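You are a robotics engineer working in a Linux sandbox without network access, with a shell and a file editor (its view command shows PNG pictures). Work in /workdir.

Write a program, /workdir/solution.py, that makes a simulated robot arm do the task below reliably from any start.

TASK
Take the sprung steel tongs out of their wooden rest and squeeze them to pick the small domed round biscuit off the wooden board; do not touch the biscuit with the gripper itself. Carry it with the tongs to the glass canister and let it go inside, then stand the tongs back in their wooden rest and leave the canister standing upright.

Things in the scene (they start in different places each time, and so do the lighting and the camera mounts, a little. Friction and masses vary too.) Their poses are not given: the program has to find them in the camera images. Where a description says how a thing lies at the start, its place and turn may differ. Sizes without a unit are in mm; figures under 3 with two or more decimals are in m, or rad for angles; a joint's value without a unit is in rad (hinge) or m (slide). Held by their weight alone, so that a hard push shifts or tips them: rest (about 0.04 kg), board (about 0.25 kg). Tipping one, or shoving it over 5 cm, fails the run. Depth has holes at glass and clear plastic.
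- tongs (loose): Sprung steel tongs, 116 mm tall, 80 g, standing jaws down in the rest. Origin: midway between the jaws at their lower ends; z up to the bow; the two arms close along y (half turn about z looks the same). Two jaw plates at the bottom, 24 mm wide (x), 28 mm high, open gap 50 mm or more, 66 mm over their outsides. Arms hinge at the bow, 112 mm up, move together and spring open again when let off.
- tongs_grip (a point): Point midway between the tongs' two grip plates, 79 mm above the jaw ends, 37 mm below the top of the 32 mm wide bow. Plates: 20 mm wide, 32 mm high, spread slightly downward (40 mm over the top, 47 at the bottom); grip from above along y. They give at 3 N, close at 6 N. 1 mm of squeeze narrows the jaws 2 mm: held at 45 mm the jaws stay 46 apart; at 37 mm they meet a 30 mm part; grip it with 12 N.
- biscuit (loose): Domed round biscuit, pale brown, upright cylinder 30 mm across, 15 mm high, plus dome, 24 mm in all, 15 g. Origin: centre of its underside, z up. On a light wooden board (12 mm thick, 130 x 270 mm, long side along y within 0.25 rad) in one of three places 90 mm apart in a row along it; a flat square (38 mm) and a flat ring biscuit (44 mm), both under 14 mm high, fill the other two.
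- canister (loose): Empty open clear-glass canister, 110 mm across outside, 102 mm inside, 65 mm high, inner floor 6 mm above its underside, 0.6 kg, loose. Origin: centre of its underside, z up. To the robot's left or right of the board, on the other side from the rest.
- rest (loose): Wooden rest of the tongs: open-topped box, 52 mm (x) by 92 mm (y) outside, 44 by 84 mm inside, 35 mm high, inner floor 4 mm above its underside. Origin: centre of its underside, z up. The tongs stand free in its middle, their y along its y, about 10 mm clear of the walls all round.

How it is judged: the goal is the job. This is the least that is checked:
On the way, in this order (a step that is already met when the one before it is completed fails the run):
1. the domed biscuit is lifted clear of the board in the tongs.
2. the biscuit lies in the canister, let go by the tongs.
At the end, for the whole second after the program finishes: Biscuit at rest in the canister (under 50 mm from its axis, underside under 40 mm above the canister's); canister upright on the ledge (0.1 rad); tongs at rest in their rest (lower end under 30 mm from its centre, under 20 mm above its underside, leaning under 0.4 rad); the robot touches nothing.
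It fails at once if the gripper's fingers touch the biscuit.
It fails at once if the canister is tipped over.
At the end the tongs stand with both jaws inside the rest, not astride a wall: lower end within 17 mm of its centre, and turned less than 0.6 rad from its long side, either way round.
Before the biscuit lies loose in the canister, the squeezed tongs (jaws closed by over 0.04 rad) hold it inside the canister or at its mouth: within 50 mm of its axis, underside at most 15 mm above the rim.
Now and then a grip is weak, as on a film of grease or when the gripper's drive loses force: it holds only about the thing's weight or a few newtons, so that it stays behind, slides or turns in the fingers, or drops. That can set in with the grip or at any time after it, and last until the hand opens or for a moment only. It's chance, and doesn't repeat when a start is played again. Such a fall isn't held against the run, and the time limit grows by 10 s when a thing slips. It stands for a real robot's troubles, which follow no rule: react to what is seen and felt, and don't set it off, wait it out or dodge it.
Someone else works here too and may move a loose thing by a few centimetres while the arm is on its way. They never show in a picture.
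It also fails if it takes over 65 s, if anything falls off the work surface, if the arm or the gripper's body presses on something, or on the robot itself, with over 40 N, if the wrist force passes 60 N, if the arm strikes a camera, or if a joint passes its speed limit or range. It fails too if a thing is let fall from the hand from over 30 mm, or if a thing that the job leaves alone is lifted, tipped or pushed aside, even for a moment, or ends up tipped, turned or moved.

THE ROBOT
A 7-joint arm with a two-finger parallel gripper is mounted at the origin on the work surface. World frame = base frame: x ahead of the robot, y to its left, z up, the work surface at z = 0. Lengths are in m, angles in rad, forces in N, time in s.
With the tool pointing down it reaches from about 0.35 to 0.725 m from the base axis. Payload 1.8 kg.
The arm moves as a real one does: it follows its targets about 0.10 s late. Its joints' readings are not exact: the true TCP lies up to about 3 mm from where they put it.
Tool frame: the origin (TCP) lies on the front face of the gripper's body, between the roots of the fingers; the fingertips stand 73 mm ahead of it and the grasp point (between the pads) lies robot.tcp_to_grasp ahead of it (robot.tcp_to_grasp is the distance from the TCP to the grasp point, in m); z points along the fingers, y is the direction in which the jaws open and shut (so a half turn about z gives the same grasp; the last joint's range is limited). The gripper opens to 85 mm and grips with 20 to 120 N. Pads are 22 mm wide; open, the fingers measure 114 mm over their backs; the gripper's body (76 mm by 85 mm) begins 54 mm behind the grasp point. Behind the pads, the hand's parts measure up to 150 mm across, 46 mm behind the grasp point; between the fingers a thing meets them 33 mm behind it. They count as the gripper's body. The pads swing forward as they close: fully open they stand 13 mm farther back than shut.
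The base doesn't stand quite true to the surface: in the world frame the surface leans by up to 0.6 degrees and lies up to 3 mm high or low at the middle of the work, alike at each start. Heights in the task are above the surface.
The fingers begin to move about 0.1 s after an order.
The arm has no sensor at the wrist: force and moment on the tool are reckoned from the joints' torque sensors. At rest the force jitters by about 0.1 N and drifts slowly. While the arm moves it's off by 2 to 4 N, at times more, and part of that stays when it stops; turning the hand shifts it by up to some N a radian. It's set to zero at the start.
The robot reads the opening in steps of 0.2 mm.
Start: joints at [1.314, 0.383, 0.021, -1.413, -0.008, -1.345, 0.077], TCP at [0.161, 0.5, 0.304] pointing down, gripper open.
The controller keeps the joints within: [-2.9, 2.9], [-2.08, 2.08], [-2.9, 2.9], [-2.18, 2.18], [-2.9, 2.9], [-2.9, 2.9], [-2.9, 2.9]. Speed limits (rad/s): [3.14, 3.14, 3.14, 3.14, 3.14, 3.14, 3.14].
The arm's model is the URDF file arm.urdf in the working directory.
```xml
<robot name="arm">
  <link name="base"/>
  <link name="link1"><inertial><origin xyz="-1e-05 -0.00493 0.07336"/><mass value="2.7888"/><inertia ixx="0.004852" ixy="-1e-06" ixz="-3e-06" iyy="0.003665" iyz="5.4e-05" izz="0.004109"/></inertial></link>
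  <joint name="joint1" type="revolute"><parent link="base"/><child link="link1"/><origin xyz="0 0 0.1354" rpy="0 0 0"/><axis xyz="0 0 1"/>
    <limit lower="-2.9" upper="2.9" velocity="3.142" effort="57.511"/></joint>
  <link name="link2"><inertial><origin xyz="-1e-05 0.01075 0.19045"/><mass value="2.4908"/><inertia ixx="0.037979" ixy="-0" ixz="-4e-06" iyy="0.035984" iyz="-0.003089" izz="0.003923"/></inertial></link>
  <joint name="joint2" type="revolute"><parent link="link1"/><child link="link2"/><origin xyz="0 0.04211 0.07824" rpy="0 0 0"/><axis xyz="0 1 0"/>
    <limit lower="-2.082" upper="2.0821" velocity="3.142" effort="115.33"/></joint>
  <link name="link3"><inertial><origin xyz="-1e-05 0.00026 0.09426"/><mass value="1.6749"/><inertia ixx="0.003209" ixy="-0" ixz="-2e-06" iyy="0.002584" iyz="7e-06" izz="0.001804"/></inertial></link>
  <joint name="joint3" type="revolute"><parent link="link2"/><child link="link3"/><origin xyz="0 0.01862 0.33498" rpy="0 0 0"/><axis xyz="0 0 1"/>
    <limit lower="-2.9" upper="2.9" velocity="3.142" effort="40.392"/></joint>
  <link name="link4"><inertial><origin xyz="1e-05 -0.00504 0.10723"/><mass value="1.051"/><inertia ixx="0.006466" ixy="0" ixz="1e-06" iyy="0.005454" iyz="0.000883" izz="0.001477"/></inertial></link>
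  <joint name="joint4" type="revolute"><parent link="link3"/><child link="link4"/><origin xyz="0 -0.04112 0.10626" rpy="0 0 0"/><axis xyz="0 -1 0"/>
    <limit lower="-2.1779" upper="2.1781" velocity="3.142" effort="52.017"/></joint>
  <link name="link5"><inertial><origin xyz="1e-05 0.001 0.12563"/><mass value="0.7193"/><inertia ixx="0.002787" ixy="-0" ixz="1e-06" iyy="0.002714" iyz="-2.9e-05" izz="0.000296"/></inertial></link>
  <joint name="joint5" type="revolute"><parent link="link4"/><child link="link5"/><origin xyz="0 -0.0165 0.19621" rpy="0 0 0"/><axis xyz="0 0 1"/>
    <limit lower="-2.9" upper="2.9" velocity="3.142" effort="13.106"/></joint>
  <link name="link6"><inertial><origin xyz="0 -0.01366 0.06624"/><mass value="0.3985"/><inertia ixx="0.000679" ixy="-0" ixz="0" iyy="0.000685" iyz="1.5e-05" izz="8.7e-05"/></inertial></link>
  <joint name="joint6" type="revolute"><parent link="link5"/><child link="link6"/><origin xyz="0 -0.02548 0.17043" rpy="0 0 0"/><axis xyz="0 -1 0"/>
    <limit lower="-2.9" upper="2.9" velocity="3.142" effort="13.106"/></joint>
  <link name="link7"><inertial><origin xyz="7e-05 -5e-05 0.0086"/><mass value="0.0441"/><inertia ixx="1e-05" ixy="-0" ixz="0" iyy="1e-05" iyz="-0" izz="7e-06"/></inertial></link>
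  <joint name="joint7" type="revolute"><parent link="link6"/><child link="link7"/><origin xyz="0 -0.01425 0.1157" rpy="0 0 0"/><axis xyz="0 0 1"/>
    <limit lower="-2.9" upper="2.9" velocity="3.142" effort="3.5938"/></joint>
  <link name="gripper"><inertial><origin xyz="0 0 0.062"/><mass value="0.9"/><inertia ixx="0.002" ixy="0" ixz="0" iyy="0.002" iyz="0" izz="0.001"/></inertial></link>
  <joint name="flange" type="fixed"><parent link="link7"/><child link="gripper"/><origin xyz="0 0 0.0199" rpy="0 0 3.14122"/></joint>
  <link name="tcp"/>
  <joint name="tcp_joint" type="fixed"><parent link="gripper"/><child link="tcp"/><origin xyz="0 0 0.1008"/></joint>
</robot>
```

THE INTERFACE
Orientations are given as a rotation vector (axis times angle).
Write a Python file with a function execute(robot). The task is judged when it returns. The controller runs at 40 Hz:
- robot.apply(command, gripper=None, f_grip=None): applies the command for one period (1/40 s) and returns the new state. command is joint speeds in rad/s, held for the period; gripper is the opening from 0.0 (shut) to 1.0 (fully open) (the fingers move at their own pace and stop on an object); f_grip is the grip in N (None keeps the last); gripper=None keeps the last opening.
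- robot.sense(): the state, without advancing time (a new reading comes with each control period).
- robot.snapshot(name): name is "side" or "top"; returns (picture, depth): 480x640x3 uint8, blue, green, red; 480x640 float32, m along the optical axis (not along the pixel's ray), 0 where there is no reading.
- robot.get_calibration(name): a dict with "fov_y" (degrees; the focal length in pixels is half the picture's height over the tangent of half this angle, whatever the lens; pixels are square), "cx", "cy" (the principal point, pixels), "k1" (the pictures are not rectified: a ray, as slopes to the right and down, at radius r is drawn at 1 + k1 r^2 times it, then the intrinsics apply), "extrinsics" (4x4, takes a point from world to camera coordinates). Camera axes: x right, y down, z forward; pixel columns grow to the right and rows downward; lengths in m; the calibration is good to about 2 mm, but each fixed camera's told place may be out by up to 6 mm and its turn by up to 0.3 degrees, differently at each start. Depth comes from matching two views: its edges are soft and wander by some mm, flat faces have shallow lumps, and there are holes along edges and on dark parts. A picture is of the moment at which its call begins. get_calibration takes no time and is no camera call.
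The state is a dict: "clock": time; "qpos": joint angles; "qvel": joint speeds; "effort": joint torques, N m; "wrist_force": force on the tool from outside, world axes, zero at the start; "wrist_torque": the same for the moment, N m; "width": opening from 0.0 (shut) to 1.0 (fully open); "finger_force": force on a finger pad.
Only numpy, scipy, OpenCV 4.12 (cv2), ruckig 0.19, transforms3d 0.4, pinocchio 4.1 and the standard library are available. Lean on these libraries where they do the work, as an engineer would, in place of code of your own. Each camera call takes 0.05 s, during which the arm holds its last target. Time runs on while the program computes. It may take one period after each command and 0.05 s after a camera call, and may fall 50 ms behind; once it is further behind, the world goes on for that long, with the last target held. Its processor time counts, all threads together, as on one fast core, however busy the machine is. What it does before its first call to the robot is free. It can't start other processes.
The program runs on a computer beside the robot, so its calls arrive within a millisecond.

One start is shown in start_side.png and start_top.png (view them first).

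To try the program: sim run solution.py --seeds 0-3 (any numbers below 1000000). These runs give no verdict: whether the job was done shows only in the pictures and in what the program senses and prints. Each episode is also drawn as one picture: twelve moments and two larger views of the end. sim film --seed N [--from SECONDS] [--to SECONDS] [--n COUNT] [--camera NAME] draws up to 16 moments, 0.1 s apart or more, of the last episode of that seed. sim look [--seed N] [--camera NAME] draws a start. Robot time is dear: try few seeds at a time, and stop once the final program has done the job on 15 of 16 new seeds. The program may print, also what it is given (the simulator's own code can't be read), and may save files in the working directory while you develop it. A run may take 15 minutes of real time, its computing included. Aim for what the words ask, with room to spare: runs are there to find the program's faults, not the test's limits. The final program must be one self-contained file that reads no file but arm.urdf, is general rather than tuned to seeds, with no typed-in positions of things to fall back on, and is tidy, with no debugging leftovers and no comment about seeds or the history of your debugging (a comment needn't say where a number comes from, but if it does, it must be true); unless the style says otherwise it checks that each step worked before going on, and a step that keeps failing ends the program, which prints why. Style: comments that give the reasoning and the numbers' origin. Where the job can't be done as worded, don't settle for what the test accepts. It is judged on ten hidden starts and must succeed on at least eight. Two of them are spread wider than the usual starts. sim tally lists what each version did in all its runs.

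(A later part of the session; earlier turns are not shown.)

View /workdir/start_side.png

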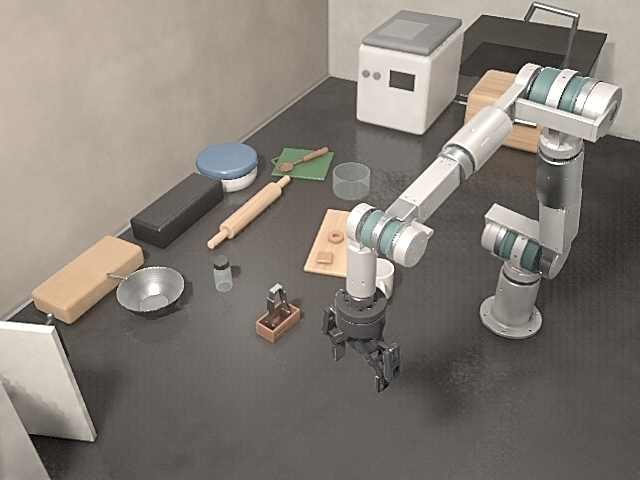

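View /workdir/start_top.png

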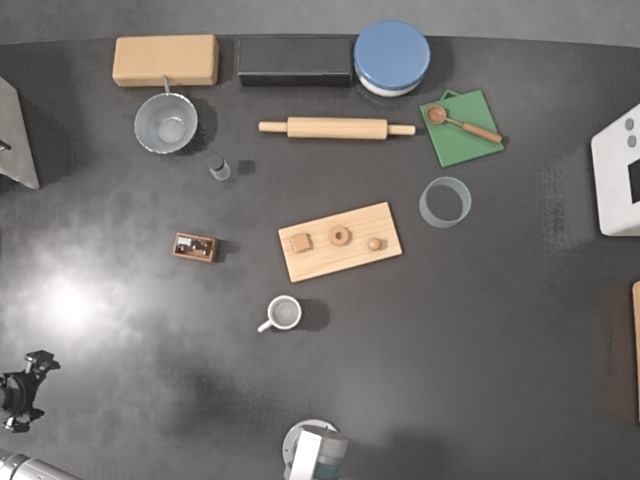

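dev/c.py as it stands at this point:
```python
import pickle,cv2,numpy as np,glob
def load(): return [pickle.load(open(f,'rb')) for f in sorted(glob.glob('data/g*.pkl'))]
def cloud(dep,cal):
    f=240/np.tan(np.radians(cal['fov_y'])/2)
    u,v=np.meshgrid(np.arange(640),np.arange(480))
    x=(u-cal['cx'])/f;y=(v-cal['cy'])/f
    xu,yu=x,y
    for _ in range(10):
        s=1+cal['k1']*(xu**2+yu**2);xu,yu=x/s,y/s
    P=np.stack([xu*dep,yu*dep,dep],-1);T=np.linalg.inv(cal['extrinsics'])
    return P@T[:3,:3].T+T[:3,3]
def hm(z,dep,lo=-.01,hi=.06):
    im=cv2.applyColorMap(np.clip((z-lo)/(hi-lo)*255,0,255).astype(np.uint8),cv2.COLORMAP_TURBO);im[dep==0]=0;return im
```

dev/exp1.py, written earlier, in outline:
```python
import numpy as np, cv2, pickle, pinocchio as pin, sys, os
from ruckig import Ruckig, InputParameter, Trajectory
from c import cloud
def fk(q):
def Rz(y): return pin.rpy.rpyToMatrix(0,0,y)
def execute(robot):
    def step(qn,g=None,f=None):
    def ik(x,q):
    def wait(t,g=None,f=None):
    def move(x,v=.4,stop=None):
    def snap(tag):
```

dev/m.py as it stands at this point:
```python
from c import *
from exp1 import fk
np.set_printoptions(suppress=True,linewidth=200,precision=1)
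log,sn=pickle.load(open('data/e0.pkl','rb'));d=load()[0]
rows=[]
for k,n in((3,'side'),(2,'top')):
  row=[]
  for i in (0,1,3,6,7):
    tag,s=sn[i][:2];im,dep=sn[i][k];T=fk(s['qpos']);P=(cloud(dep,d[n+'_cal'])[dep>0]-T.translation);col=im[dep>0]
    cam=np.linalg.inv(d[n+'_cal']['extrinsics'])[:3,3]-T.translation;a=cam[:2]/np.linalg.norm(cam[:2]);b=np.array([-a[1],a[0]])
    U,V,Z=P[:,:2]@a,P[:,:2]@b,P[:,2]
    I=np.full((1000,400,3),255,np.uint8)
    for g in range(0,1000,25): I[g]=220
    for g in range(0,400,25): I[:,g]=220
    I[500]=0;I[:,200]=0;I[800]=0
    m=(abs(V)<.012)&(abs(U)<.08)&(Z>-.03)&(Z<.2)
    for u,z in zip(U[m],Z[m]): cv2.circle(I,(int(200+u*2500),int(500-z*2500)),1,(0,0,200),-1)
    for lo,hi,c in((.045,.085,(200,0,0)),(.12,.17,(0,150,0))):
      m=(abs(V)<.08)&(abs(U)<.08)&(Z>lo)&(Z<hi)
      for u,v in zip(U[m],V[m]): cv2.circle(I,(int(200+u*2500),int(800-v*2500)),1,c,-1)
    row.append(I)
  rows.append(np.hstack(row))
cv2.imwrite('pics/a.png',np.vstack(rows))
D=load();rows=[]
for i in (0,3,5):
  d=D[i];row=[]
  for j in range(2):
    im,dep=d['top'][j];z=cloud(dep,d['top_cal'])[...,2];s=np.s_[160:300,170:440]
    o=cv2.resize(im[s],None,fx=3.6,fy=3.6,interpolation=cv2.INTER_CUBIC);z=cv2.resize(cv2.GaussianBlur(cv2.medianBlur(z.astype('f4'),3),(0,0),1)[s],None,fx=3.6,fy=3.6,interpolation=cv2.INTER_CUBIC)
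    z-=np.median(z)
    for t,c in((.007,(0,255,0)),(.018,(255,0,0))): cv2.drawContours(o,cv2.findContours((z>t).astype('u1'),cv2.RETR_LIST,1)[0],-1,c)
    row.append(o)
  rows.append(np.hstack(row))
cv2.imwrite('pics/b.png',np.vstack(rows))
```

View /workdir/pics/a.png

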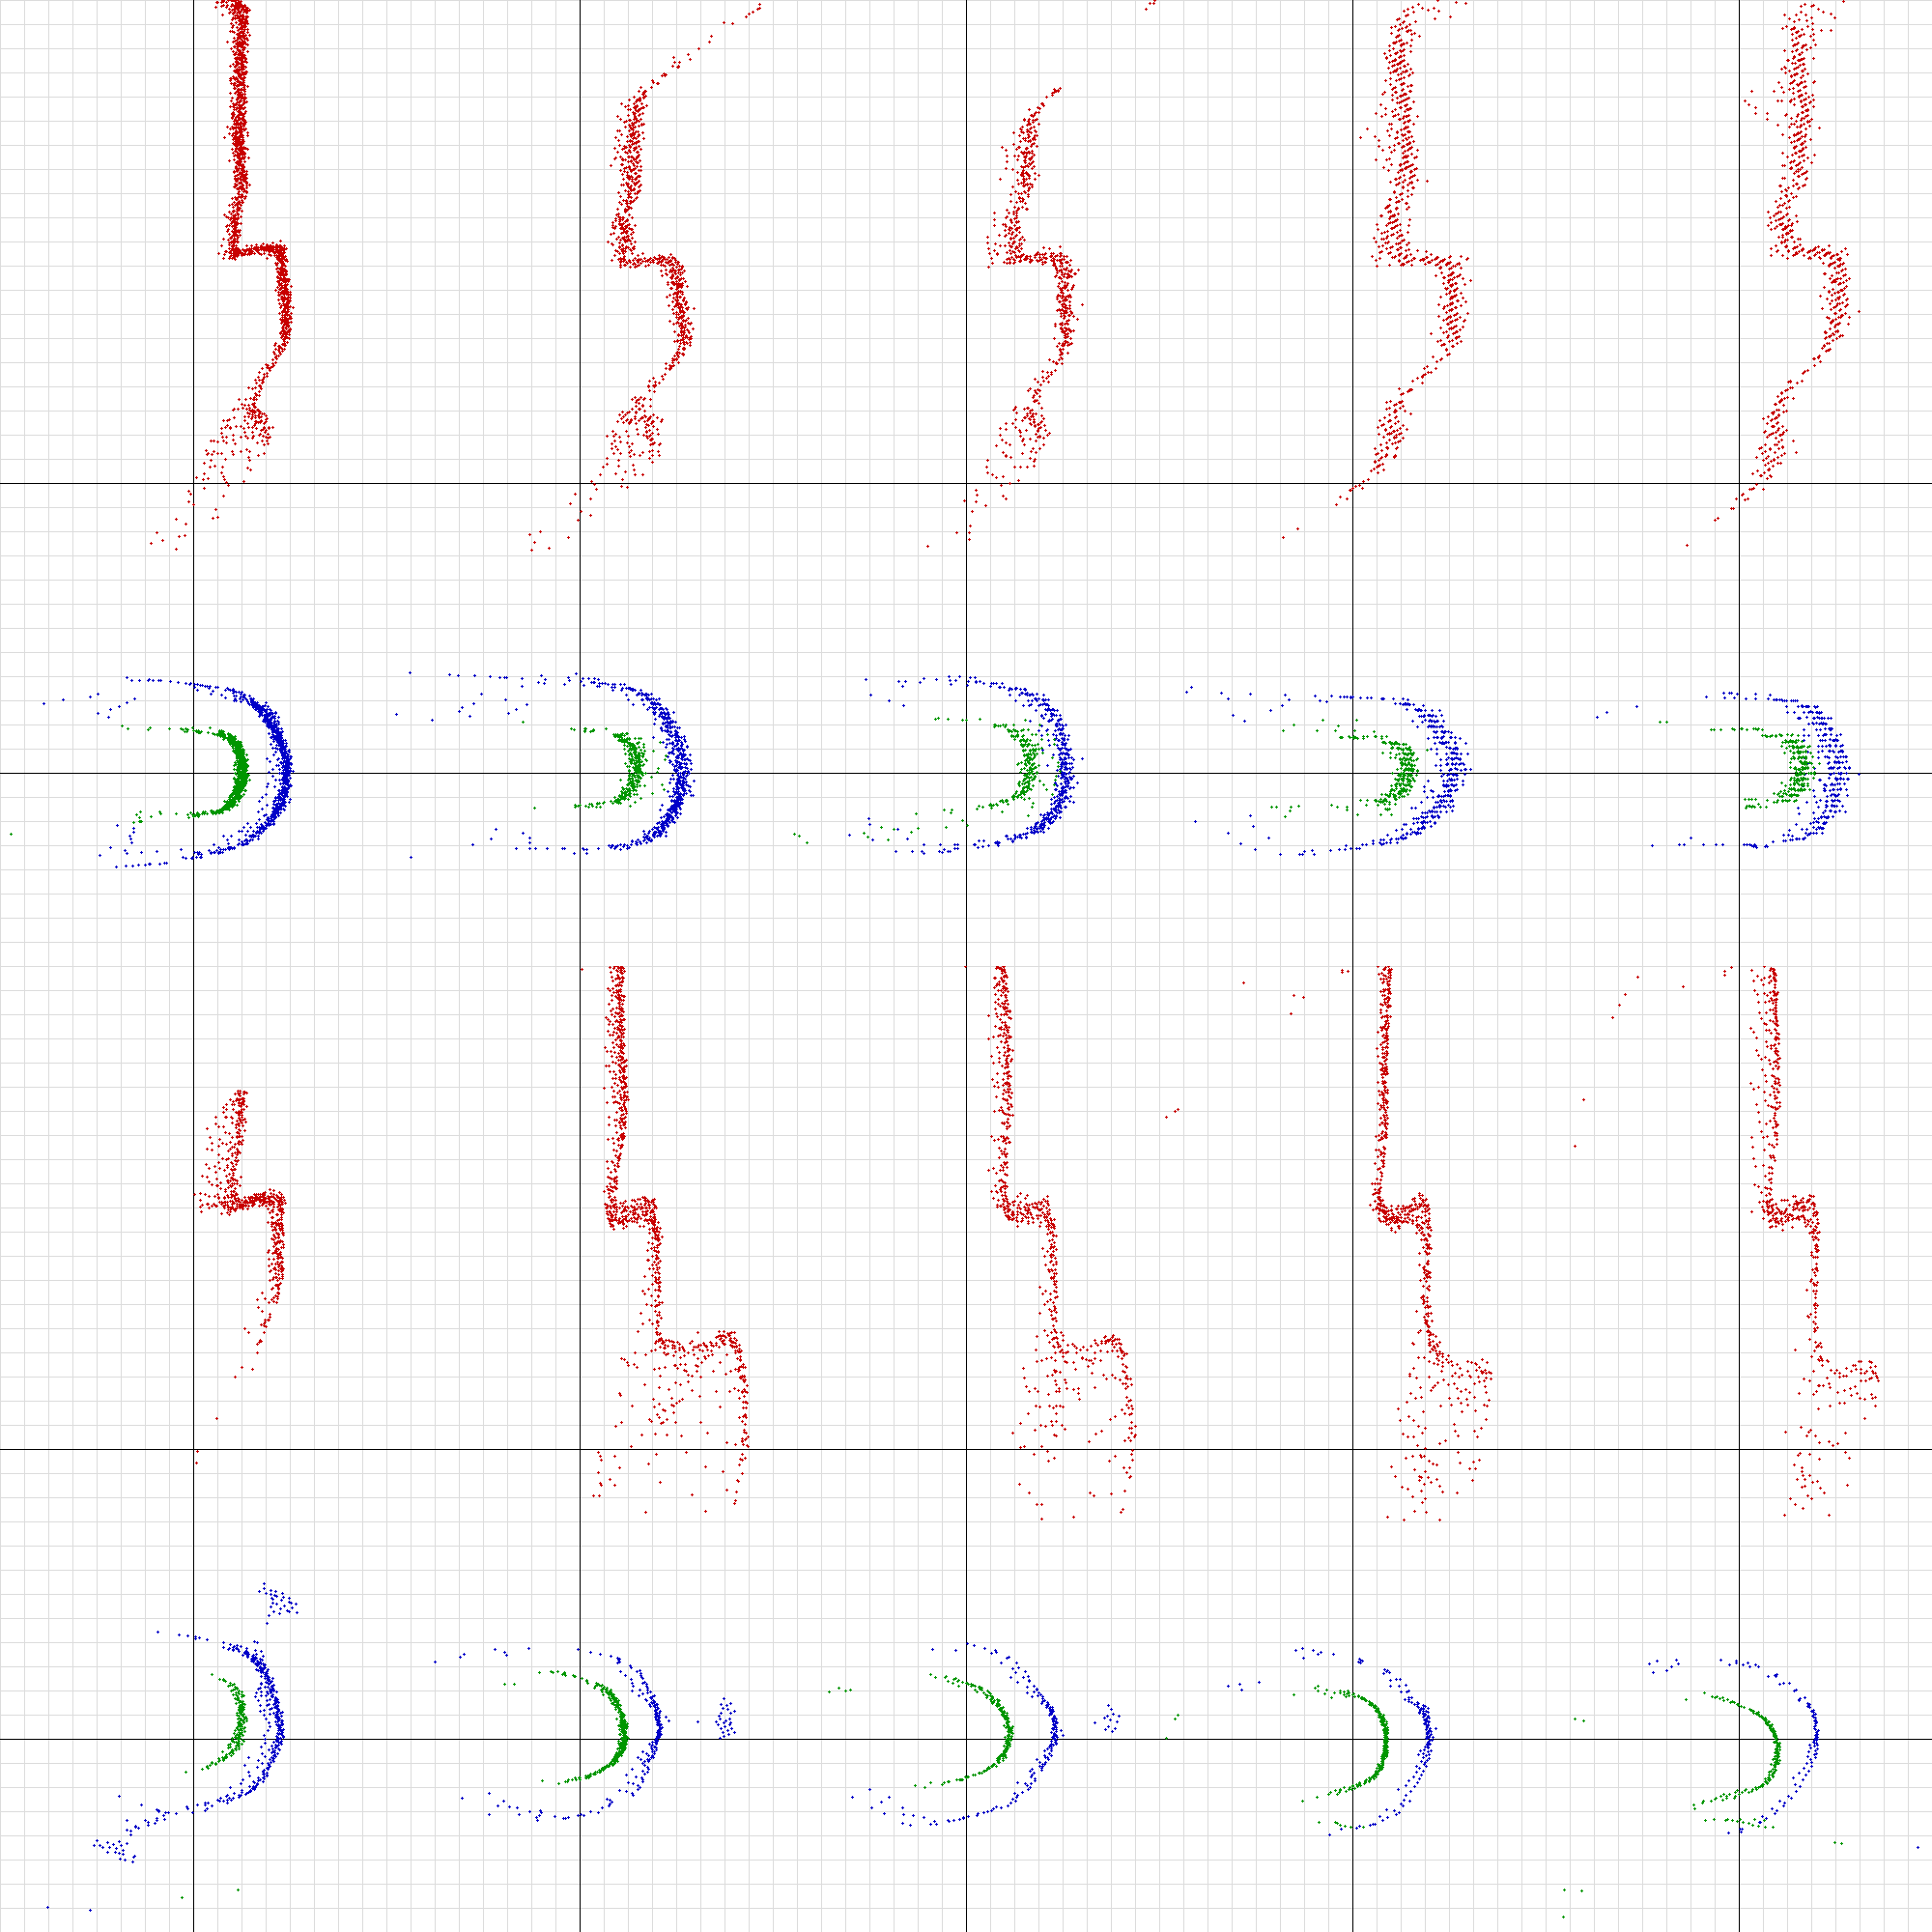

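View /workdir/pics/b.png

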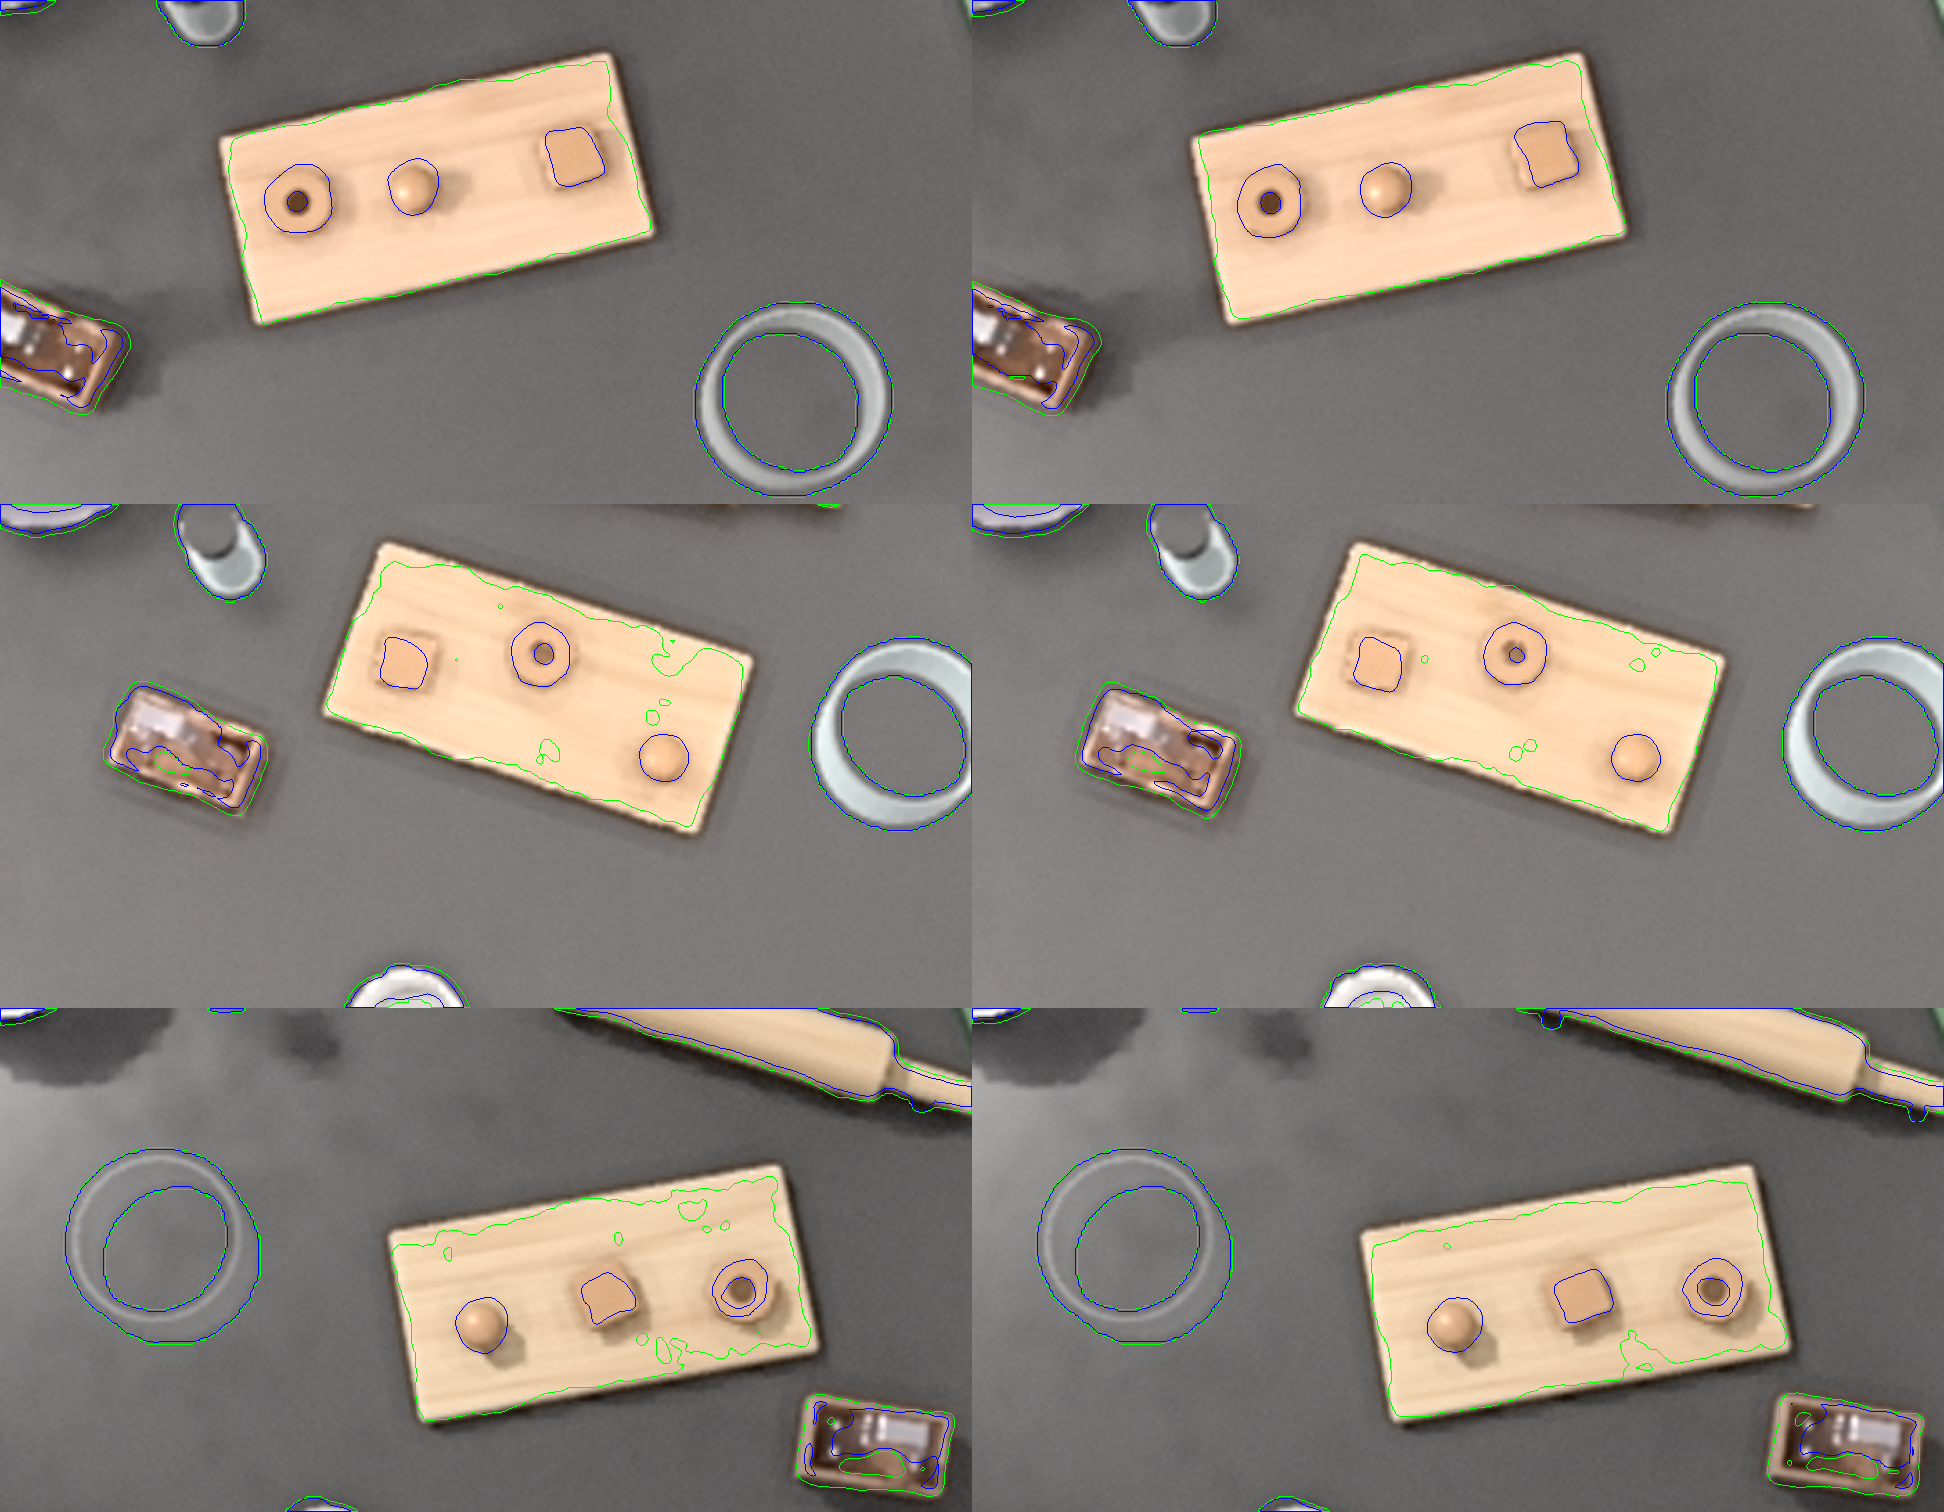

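```bash
cd /workdir; cat > dev/vision.py <<'E'
# ------------------------------------------------------------------ shapes
# A shape is a cloud of surface points in the thing's own frame, dense enough
# to leave no gaps at half a pixel (a pixel covers 2 to 3 mm at the surface).

SPACING = 0.0007


def span(a, b):
    return np.linspace(a, b, int(np.linalg.norm(np.subtract(b, a)) / SPACING) + 2)


def sheet(path, sweep):
    """The surface made by sweeping a polyline along a vector."""
    line = np.vstack([span(a, b) for a, b in zip(path, path[1:])])
    return (line[:, None] + span((0, 0, 0), sweep)).reshape(-1, 3)


def lathe(profile):
    """The surface made by turning a polyline of (radius, height) about z."""
    r, z = np.vstack([span(a, b) for a, b in zip(profile, profile[1:])]).T
    turn = span(0, 2 * np.pi * r.max())[:, None] / r.max()
    return np.stack(np.broadcast_arrays(r * np.cos(turn), r * np.sin(turn), z), -1).reshape(-1, 3)


def slab(x, y, low, high):
    """Top and sides of a block, given the ranges of x and y."""
    outline = [(x[0], y[0], low), (x[1], y[0], low), (x[1], y[1], low), (x[0], y[1], low)]
    return np.vstack([sheet(outline + outline[:1], (0, 0, high - low)),
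                      sheet([(x[0], y[0], high), (x[1], y[0], high)], (0, y[1] - y[0], 0))])


@dataclass
class Shape:
    points: np.ndarray
    yaw_step: float = 0.0      # spacing of the turns tried; 0 for a round thing
    glass: bool = False        # found by its holes in the depth, not by height
    worst_fit: float = 0.4     # misfit (0 perfect, 1 bare surface) still believed

    def __post_init__(self):
        # Lowest first, so that in drawing the higher, nearer points overwrite.
        self.points = self.points[np.argsort(self.points[:, 2])].astype(np.float32)
        self.top = float(self.points[-1, 2])


BOARD_SHAPE = Shape(slab((-0.065, 0.065), (-0.135, 0.135), 0, BOARD_THICKNESS), yaw_step=0.12)
REST_SHAPE = Shape(np.vstack(
    [slab((-0.022, 0.022), (-0.042, 0.042), 0, REST_FLOOR)]
    + [slab((s * 0.022, s * 0.026), (-0.046, 0.046), 0, REST_HEIGHT) for s in (-1, 1)]
    + [slab((-0.026, 0.026), (s * 0.042, s * 0.046), 0, REST_HEIGHT) for s in (-1, 1)]),
    yaw_step=0.12)
BISCUIT_SHAPE = Shape(lathe([(0.015, 0)] + [(0.015 * np.cos(a), 0.015 + 0.009 * np.sin(a))
                                            for a in np.linspace(0, np.pi / 2, 7)]), worst_fit=0.25)
CANISTER_SHAPE = Shape(lathe([(0.055, 0), (0.055, CANISTER_HEIGHT), (0.051, CANISTER_HEIGHT),
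                              (0.051, 0)]), glass=True)


def turn_z(yaw):
    return pin.rpy.rpyToMatrix(0, 0, float(yaw))


# ------------------------------------------------------------------ vision

@dataclass
class Sighting:
    xy: np.ndarray
    yaw: float = 0.0
    misfit: float = 0.0


class Camera:
    """A fixed camera, with the work surface as it sees it and its offset from the arm."""

    def __init__(self, name, calibration):
        self.name = name
        self.focal = 240 / np.tan(np.radians(calibration["fov_y"]) / 2)
        self.centre = np.array([calibration["cx"], calibration["cy"]])
        self.k1 = calibration["k1"]
        extrinsics = np.asarray(calibration["extrinsics"])
        self.rotation = extrinsics[:3, :3]
        self.origin = -self.rotation.T @ extrinsics[:3, 3]
        drawn = (np.stack(np.meshgrid(np.arange(640), np.arange(480)), -1) - self.centre) / self.focal
        drawn_r2, scale = (drawn ** 2).sum(-1), 1.0
        for _ in range(8):
            scale = 1 + self.k1 * drawn_r2 / scale ** 2
        self.rays = (np.dstack([drawn / scale[..., None], np.ones((480, 640))])
                     @ self.rotation).astype(np.float32)
        self.plane = None

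    def fit_surface(self, points):
        """Fit the plane of the surface, shedding the things that stand on it."""
        radius = np.hypot(points[:, 0], points[:, 1])
        points = points[(radius > REACH[0]) & (radius < REACH[1]) & (points[:, 0] > 0.2)
                        & (np.abs(points[:, 2]) < 0.025)][::3]
        terms = np.c_[points[:, :2], np.ones(len(points))]
        error = points[:, 2] - np.median(points[:, 2])
        for limit in (0.008, 0.006, 0.005, 0.004, 0.004):
            keep = np.abs(error) < limit
            self.plane = np.linalg.lstsq(terms[keep], points[keep, 2], rcond=None)[0]
            error = points[:, 2] - terms @ self.plane

    def level(self, xy):
        return xy @ self.plane[:2] + self.plane[2]

    def project(self, points):
        local = (points - self.origin.astype(np.float32)) @ self.rotation.T.astype(np.float32)
        u, v = local[..., 0] / local[..., 2], local[..., 1] / local[..., 2]
        scale = self.focal * (1 + self.k1 * (u * u + v * v))
        return np.stack([u * scale + self.centre[0], v * scale + self.centre[1]], -1)


class View:
    """Depth frames of one camera, averaged: their noise and edge wander are new in each frame."""

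    def __init__(self, camera, frames):
        self.camera = camera
        depths = np.array([depth for _, depth in frames])
        count = (depths > 0).sum(0)
        self.seen = count > len(frames) / 2
        depth = (depths.sum(0) / np.maximum(count, 1)).astype(np.float32)
        self.points = camera.rays * depth[..., None] + camera.origin.astype(np.float32)
        if camera.plane is None:
            camera.fit_surface(self.points[self.seen])
        self.height = np.where(self.seen, self.points[..., 2] - camera.level(self.points[..., :2]),
                               0).astype(np.float32)
        self.offset = np.zeros(3)

    def register(self, tcp):
        """Find the shift that puts the hand seen where the joints say it is. True if found.

        The told camera poses can be a centimetre out at the work, more than the jaws have
        to spare. The hand's body and the wrist tube are round about the tool axis, so their
        walls give the shift across it and the body's back face gives the shift along it."""
        hand = self.points[self.seen] - tcp.translation
        hand = hand[np.abs(hand[:, 2] - 0.12) < 0.12]
        hand = hand[np.abs(hand[:, :2]).max(1) < 0.12]
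        axes = tcp.rotation * [1, -1, -1]          # z runs back from the TCP, up the wrist
        hand = hand @ axes
        facing = ((self.camera.origin - tcp.translation) @ axes)[:2]
        facing /= np.linalg.norm(facing)
        shift = np.zeros(3)
        for gate in (0.016, 0.012, 0.008, 0.006, 0.004, 0.004, 0.003, 0.003):
            p = hand + shift
            r, z = np.hypot(p[:, 0], p[:, 1]), p[:, 2]
            outward = p[:, :2] / r[:, None]
            front = outward @ facing > 0.5         # nearer the outline, depth is smeared
            tube, body = (z > 0.13) & (z < 0.17), (z > 0.06) & (z < 0.088)
            wall_error = np.where(tube, TUBE_RADIUS, BODY_RADIUS) - r
            wall = front & (tube | body) & (np.abs(wall_error) < gate)
            back = front & (r > 0.023) & (r < 0.031) & (np.abs(z - BODY_BACK) < gate + 0.004)
            if wall.sum() < 60 or back.sum() < 10:
                return False
            shift[:2] += np.linalg.lstsq(outward[wall], wall_error[wall], rcond=None)[0]
            shift[2] += np.median(BODY_BACK - z[back])
        self.offset = axes @ shift
        return True

    def level(self, xy):
        """Height of the work surface in the arm's frame."""
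        return self.camera.level(xy - self.offset[:2]) + self.offset[2]

    def cloud(self):
        """All points seen, as x, y in the arm's frame and height above the surface."""
        return np.c_[self.points[self.seen][:, :2] + self.offset[:2], self.height[self.seen]]

    def _draw(self, shape, xy, yaw, base):
        """The shape as the camera would see it: a patch, its mask and its corner pixel."""
        xy = xy - self.offset[:2]
        place = np.float32([*xy, self.camera.level(xy) + base])
        pixels = self.camera.project(shape.points @ turn_z(yaw).T.astype(np.float32) + place)
        corner = np.floor([pixels[:, 0].min(), pixels[:, 1].min()]).astype(int) - 6
        columns, rows = (2 * (pixels - corner) + 1).astype(np.int32).T
        fine = np.zeros((rows.max() // 2 * 2 + 14, columns.max() // 2 * 2 + 14), np.float32)
        fine[rows, columns] = 1 if shape.glass else shape.points[:, 2] + 1e-6
        patch = cv2.resize(fine, None, fx=0.5, fy=0.5, interpolation=cv2.INTER_AREA)
        mask = cv2.dilate(np.float32(patch > 0), np.ones((7, 7), np.uint8))
        return cv2.GaussianBlur(patch, (0, 0), 0.8 if shape.glass else DEPTH_BLUR), mask, corner

    def _evidence(self, shape, board):
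        """The image to match the shape in, and which of its pixels count."""
        # Whatever is well above the shape's top only hides it: the arm, the tongs.
        hidden = cv2.dilate(np.uint8(self.height > shape.top + 0.03), np.ones((5, 5), np.uint8)) > 0
        if shape.glass:
            return cv2.GaussianBlur(np.float32(~self.seen), (0, 0), 0.8), np.float32(~hidden)
        image = self.height
        if board is not None:
            patch, _, corner = self._draw(BOARD_SHAPE, board.xy, board.yaw, 0)
            image = image - crop(patch, -corner, image.shape)
        return image, np.float32(self.seen & ~hidden)

    def _slide(self, shape, evidence, xy, yaw, base, reach):
        """Slide the drawn shape over the image, up to reach, to its least squared error."""
        patch, mask, corner = self._draw(shape, xy, yaw, base)
        middle = np.r_[xy - self.offset[:2], self.camera.level(xy) + base + shape.top / 2]
        ends = self.camera.project(middle + [[0, 0, 0], [0.01, 0, 0], [0, 0.01, 0]])
        pixels_per_metre = (ends[1:] - ends[0]).T / 0.01
        room = int(reach * np.abs(pixels_per_metre).max()) + 2
        image, weight = (crop(e, corner - room, np.add(patch.shape, 2 * room)) for e in evidence)

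        def total(a, b):
            return cv2.matchTemplate(a, b, cv2.TM_CCORR)

        energy = total(weight, patch ** 2 * mask)
        error = total(weight * image ** 2, mask) - 2 * total(weight * image, patch * mask) + energy
        misfit = error / np.maximum(energy, 1e-9)
        misfit[energy < 0.35 * (patch ** 2).sum()] = 9       # too little of it is in view
        row, column = np.add(np.unravel_index(misfit[1:-1, 1:-1].argmin(), np.subtract(misfit.shape, 2)), 1)
        step = (np.array([column, row]) - room
                + [vertex(misfit[row, column - 1:column + 2]), vertex(misfit[row - 1:row + 2, column])])
        return Sighting(xy + np.linalg.solve(pixels_per_metre, step), yaw, float(misfit[row, column]))

    def locate(self, shape, guesses, reach, board=None):
        """The best sighting of a shape within reach of any of the guesses, or None.

        If the board is given, the shape may stand on it or beside it."""
        evidence = self._evidence(shape, board)

        def slide(xy, yaw, distance):
            return self._slide(shape, evidence, xy, yaw, support(board, xy), distance)

        best = min((slide(guess.xy, guess.yaw, reach) for guess in guesses), key=lambda s: s.misfit)
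        best = slide(best.xy, best.yaw, 0.008)
        for _ in range(6 if shape.yaw_step else 0):
            trio = [slide(best.xy, best.yaw + k * shape.yaw_step, 0.008) for k in (-1, 0, 1)]
            misfits = [s.misfit for s in trio]
            best = trio[np.argmin(misfits)]
            if best is trio[1]:
                best = slide(best.xy, best.yaw + vertex(misfits) * shape.yaw_step, 0.004)
                break
        return best if best.misfit < shape.worst_fit else None


def crop(image, corner, size):
    """The window of an image with the given corner (column, row) and size, zero outside it."""
    return cv2.warpAffine(image, np.float32([[1, 0, -corner[0]], [0, 1, -corner[1]]]),
                          (int(size[1]), int(size[0])), flags=cv2.INTER_NEAREST)


def vertex(three):
    """Where the parabola through three evenly spaced values is least, from the middle one."""
    a, b, c = three
    return float(np.clip(0.5 * (a - c) / max(a - 2 * b + c, 1e-9), -0.5, 0.5))


def support(board, xy):
    """Height of what a thing at xy stands on: the board or the surface."""
    if board is None:
        return 0.0
    local = (xy - board.xy) @ turn_z(board.yaw)[:2, :2]
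    return BOARD_THICKNESS if np.all(np.abs(local) < (0.065, 0.135)) else 0.0
E
cat > dev/head.py <<'E'
from dataclasses import dataclass
import cv2, numpy as np, pinocchio as pin
BOARD_THICKNESS=.012;REST_FLOOR=.004;REST_HEIGHT=.035;CANISTER_HEIGHT=.065;REACH=(.3,.75)
TUBE_RADIUS=.020;BODY_RADIUS=.0375;BODY_BACK=.099;DEPTH_BLUR=1.5
E
cat > dev/m.py <<'E'
exec(open('dev/head.py').read()+open('dev/vision.py').read())
from c import load
from exp1 import fk
import pickle,time
np.set_printoptions(suppress=True,linewidth=200,precision=1)
print([len(s.points) for s in (BOARD_SHAPE,REST_SHAPE,BISCUIT_SHAPE,CANISTER_SHAPE)])
D=load()
grid=[np.array([x,y]) for x in np.arange(.3,.75,.12) for y in np.arange(-.48,.5,.12) if .3<np.hypot(x,y)<.78]
f=lambda s:'None' if s is None else '%s %.2f m%.2f'%(s.xy*1e3,s.yaw,s.misfit)
for d in D:
    V=[View(Camera(n,d[n+'_cal']),d[n]) for n in('top','side')];T=fk(d['s']['qpos'])
    print([(v.register(T),v.offset*1e3,round(v.level(np.array([.5,0]))*1e3,1)) for v in V])
    b=None
    for nm,sh,yaws in(('board',BOARD_SHAPE,[0]),('rest',REST_SHAPE,[-.3,.3]),('can',CANISTER_SHAPE,[0]),('bis',BISCUIT_SHAPE,[0])):
        t=time.process_time();s=V[0].locate(sh,[Sighting(g,y) for g in grid for y in yaws],.07,b if nm=='bis' else None);t=time.process_time()-t
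        if nm=='board':b=s
        s2=V[1].locate(sh,[s],.05,b2 if nm=='bis' else None) if s else None
        if nm=='board':b2=s2
        print('   ',nm,f(s),'%.2fs'%t,'| side',None if s2 is None else ((s2.xy-s.xy)*1e3,round(s2.yaw-s.yaw,2),round(s2.misfit,2)))
log,sn=pickle.load(open('data/e0.pkl','rb'));d=D[0];C=[Camera(n,d[n+'_cal']) for n in('top','side')]
for tag,s,a,b in sn:
    V=[View(C[0],[a]),View(C[1],[b])];T=fk(s['qpos']);print(tag,[(v.register(T),v.offset*1e3,round(v.level(np.array([.5,0]))*1e3,1)) for v in V])
E
OMP_NUM_THREADS=1 python dev/m.py
```

```text
[94181, 59722, 8024, 96525]
[(True, array([-3.2, -2.9, -3.6]), np.float64(1.0)), (True, array([ 3.2, -0.6,  3.5]), np.float64(-0.7))]
    board [572.7  59.6] 0.22 m0.16 0.26s | side (array([-6.8, 12.2]), 0.01, 0.2)
    rest [ 730.3 -404.5] -0.37 m0.34 0.17s | side None
    can [ 425.4 -170.3] 0.00 m0.08 0.18s | side (array([ 19.8, -10. ]), 0, 0.37)
    bis [568.4  72.7] 0.00 m0.02 0.03s | side (array([-2.2,  2.1]), 0, 0.04)
[(True, array([ 5.8, -6.6, -1.8]), np.float64(-0.5)), (True, array([2.6, 3.1, 2.8]), np.float64(-1.4))]
    board [544.2  16.8] -0.39 m0.16 0.28s | side (array([-0.3, -6.8]), -0.02, 0.19)
    rest [ 502.  -203.1] 0.34 m0.21 0.18s | side None
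    can [435.2 400.9] 0.00 m0.07 0.20s | side (array([ 2.3, -5.9]), 0, 0.02)
    bis [483.7 -40.9] 0.00 m0.04 0.03s | side (array([  4.7, -12.7]), 0, 0.07)
[(True, array([1.4, 1.6, 0.5]), np.float64(2.6)), (True, array([ 1.2, -0.8, -4.1]), np.float64(3.8))]
    board [600.1 -63. ] 0.37 m0.19 0.29s | side (array([-1.5, -0. ]), -0.0, 0.21)
    rest [ 733.6 -402.8] -0.38 m0.33 0.20s | side (array([4.4, 9.4]), -0.6, 0.32)
    can [426.3 327.4] 0.00 m0.06 0.18s | side (array([-1. , -2.4]), 0, 0.02)
    bis [613.3 -24.5] 0.00 m0.04 0.03s | side (array([ 0.3, -2.7]), 0, 0.06)
[(True, array([ 1.4, -2. ,  4.1]), np.float64(0.3)), (True, array([1.2, 2.1, 5.3]), np.float64(-1.8))]
    board [583.6  13.3] -0.31 m0.17 0.29s | side (array([5.7, 6.6]), 0.02, 0.19)
    rest [533.  250.9] -0.38 m0.33 0.18s | side (array([5.4, 3.1]), 0.06, 0.15)
    can [ 546.8 -232.6] 0.00 m0.05 0.18s | side (array([6.8, 1.9]), 0, 0.01)
    bis [531.  -71.6] 0.00 m0.03 0.03s | side (array([5.5, 4.5]), 0, 0.11)
[(True, array([-2.3, -1. , -3.4]), np.float64(3.1)), (True, array([-5. , -3.3,  2.2]), np.float64(1.0))]
    board [570.6  99. ] 0.14 m0.15 0.25s | side (array([4.5, 1.1]), 0.02, 0.26)
    rest [465.5 317.2] -0.31 m0.28 0.16s | side (array([0.3, 2.1]), -0.03, 0.17)
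    can [ 601.4 -242.6] 0.00 m0.05 0.17s | side (array([ 2.3, -0.8]), 0, 0.01)
    bis [577.1 100.9] 0.00 m0.05 0.03s | side (array([ 4.1, -2.1]), 0, 0.07)
[(True, array([-0.8,  1.1, -1.5]), np.float64(3.9)), (True, array([ 1.7, -0.4, -0.9]), np.float64(0.1))]
    board [497.3 -44.7] 0.17 m0.18 0.26s | side (array([ 1.9, -4. ]), -0.05, 0.18)
    rest [ 390.4 -218.3] -0.15 m0.23 0.16s | side None
    can [527.4 244. ] 0.00 m0.07 0.18s | side (array([ 4.4, -2. ]), 0, 0.02)
    bis [474.8  35.3] 0.00 m0.05 0.03s | side (array([-3.6,  0.6]), 0, 0.14)
[(True, array([ 5.4,  3.3, -0.1]), np.float64(4.8)), (True, array([ 1.3, -0.8, -0.7]), np.float64(0.4))]
    board [459.3 133.4] 0.24 m0.16 0.26s | side (array([ 2.1, -5.1]), 0.02, 0.23)
    rest [ 735.2 -401.8] -0.33 m0.36 0.17s | side (array([8.3, 3.8]), -0.72, 0.28)
    can [ 641.6 -195.7] 0.00 m0.07 0.18s | side (array([ 0.9, -9.3]), 0, 0.01)
    bis [473.   53.5] 0.00 m0.03 0.03s | side (array([ 3.6, -8.4]), 0, 0.08)
[(True, array([6. , 3.2, 2.7]), np.float64(2.7)), (True, array([ 2.1, -4.1, -3.2]), np.float64(3.1))]
    board [537.   81.7] 0.30 m0.13 0.28s | side (array([-2.2,  1.1]), 0.01, 0.17)
    rest [ 530.9 -355.3] -0.24 m0.29 0.20s | side (array([-6.4, -0.1]), 0.11, 0.19)
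    can [511.4 404.7] 0.00 m0.06 0.19s | side (array([-1.7, -2.1]), 0, 0.03)
    bis [476.2 164.2] 0.00 m0.06 0.03s | side (array([-0.7,  0.3]), 0, 0.06)
[(True, array([-0.2,  1.3, -1.6]), np.float64(0.7)), (True, array([ 5.7,  3.8, -4.4]), np.float64(3.8))]
    board [578.3  62.6] -0.24 m0.14 0.24s | side (array([-1.7,  3.6]), -0.03, 0.15)
    rest [581.7 370. ] 0.24 m0.25 0.16s | side (array([-4.8,  2.9]), -0.1, 0.29)
    can [ 443.4 -325. ] 0.00 m0.06 0.18s | side (array([-0.2,  1.9]), 0, 0.02)
    bis [594.6  63.1] 0.00 m0.07 0.03s | side (array([-0.5,  0.3]), 0, 0.15)
[(True, array([-3.1,  3.2, -5.4]), np.float64(1.4)), (True, array([ 2.9, -6. , -0.3]), np.float64(-2.4))]
    board [587.  102.9] 0.57 m0.16 0.32s | side (array([ 7.4, -1.8]), 0.01, 0.15)
    rest [ 725.7 -397.9] -0.35 m0.35 0.16s | side None
    can [ 448.9 -391.2] 0.00 m0.05 0.19s | side (array([ 6.2, -3.5]), 0, 0.01)
    bis [597.9  25. ] 0.00 m0.04 0.03s | side (array([-0.1,  3.7]), 0, 0.13)
[(True, array([-7.6, -3.5, -1.3]), np.float64(2.3)), (True, array([-0.5, -2. , 10.9]), np.float64(-2.1))]
    board [538.9  92.1] -0.09 m0.16 0.24s | side (array([4.9, 4.9]), 0.01, 0.16)
    rest [ 618.5 -195.9] 0.19 m0.25 0.18s | side (array([ 4.6, -2.5]), -0.17, 0.23)
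    can [577. 341.] 0.00 m0.06 0.18s | side (array([3.6, 2.4]), 0, 0.01)
    bis [558.  112.3] 0.00 m0.04 0.03s | side (array([ 2.1, -1.1]), 0, 0.06)
[(True, array([ 7.8,  2.7, -3.7]), np.float64(1.5)), (True, array([-3. , -0.8, -5. ]), np.float64(1.1))]
    board [491.8  81.2] 0.12 m0.14 0.24s | side (array([-1.7, -0.5]), -0.0, 0.18)
    rest [439.1 384.1] -0.35 m0.32 0.18s | side (array([-0.2, -0.7]), -0.03, 0.15)
    can [ 338.3 -325. ] 0.00 m0.06 0.19s | side (array([ 14.1, -20.9]), 0, 0.26)
    bis [535.   15.4] 0.00 m0.05 0.03s | side (array([-0.4,  0.8]), 0, 0.1)
start [(True, array([-4.4, -2.3, -3.3]), np.float64(1.3)), (True, array([2.5, 0.1, 2.1]), np.float64(-1.8))]
over rest [(True, array([-6. ,  0.3, -2.5]), np.float64(2.1)), (True, array([ 2.9, -2.2,  6. ]), np.float64(2.1))]
over rest low [(True, array([-5. , -2.7, -2. ]), np.float64(2.5)), (True, array([ 4.1, -0.8,  5.2]), np.float64(1.3))]
at tongs [(True, array([-5. ,  0.1, -2.7]), np.float64(1.8)), (True, array([ 4.6, -1.6,  4.6]), np.float64(0.7))]
gripped [(True, array([-5.9, -1.1, -2.4]), np.float64(2.2)), (True, array([ 4.3, -2.1,  3.4]), np.float64(-0.5))]
lifted [(True, array([-5.6,  0.4, -2.6]), np.float64(2.0)), (True, array([ 3.7, -1.7,  6.2]), np.float64(2.3))]
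over bis [(True, array([-6.2, -1.7, -0.5]), np.float64(4.0)), (True, array([2.8, 0.6, 6.6]), np.float64(2.6))]
bis low [(True, array([-3.8, -4.5, -2.5]), np.float64(2.1)), (True, array([ 2.3, -2.3,  3.8]), np.float64(-0.1))]
touch [(True, array([-5.2, -3.8, -2.5]), np.float64(2.1)), (True, array([ 3.6, -0.6,  3.3]), np.float64(-0.6))]
sq42 [(True, array([-4.4, -3.9, -1.9]), np.float64(2.7)), (True, array([2.6, 0.4, 3.8]), np.float64(-0.2))]
sq40 [(True, array([-4.7, -3.5, -1.9]), np.float64(2.7)), (True, array([5.5, 0.4, 4.2]), np.float64(0.3))]
sq38 [(True, array([-4.3, -4.1, -1. ]), np.float64(3.6)), (True, array([5.4, 1.3, 4.4]), np.float64(0.5))]
sq36 [(True, array([-3.7, -3.9, -2.8]), np.float64(1.8)), (True, array([5.5, 0.3, 3.4]), np.float64(-0.5))]
sq34 [(True, array([-5. , -2.9, -2.2]), np.float64(2.4)), (True, array([ 3.3, -1.1,  2.8]), np.float64(-1.1))]
sq32 [(True, array([-4.1, -3.1, -2.2]), np.float64(2.4)), (True, array([3.6, 0.1, 4.5]), np.float64(0.6))]
```

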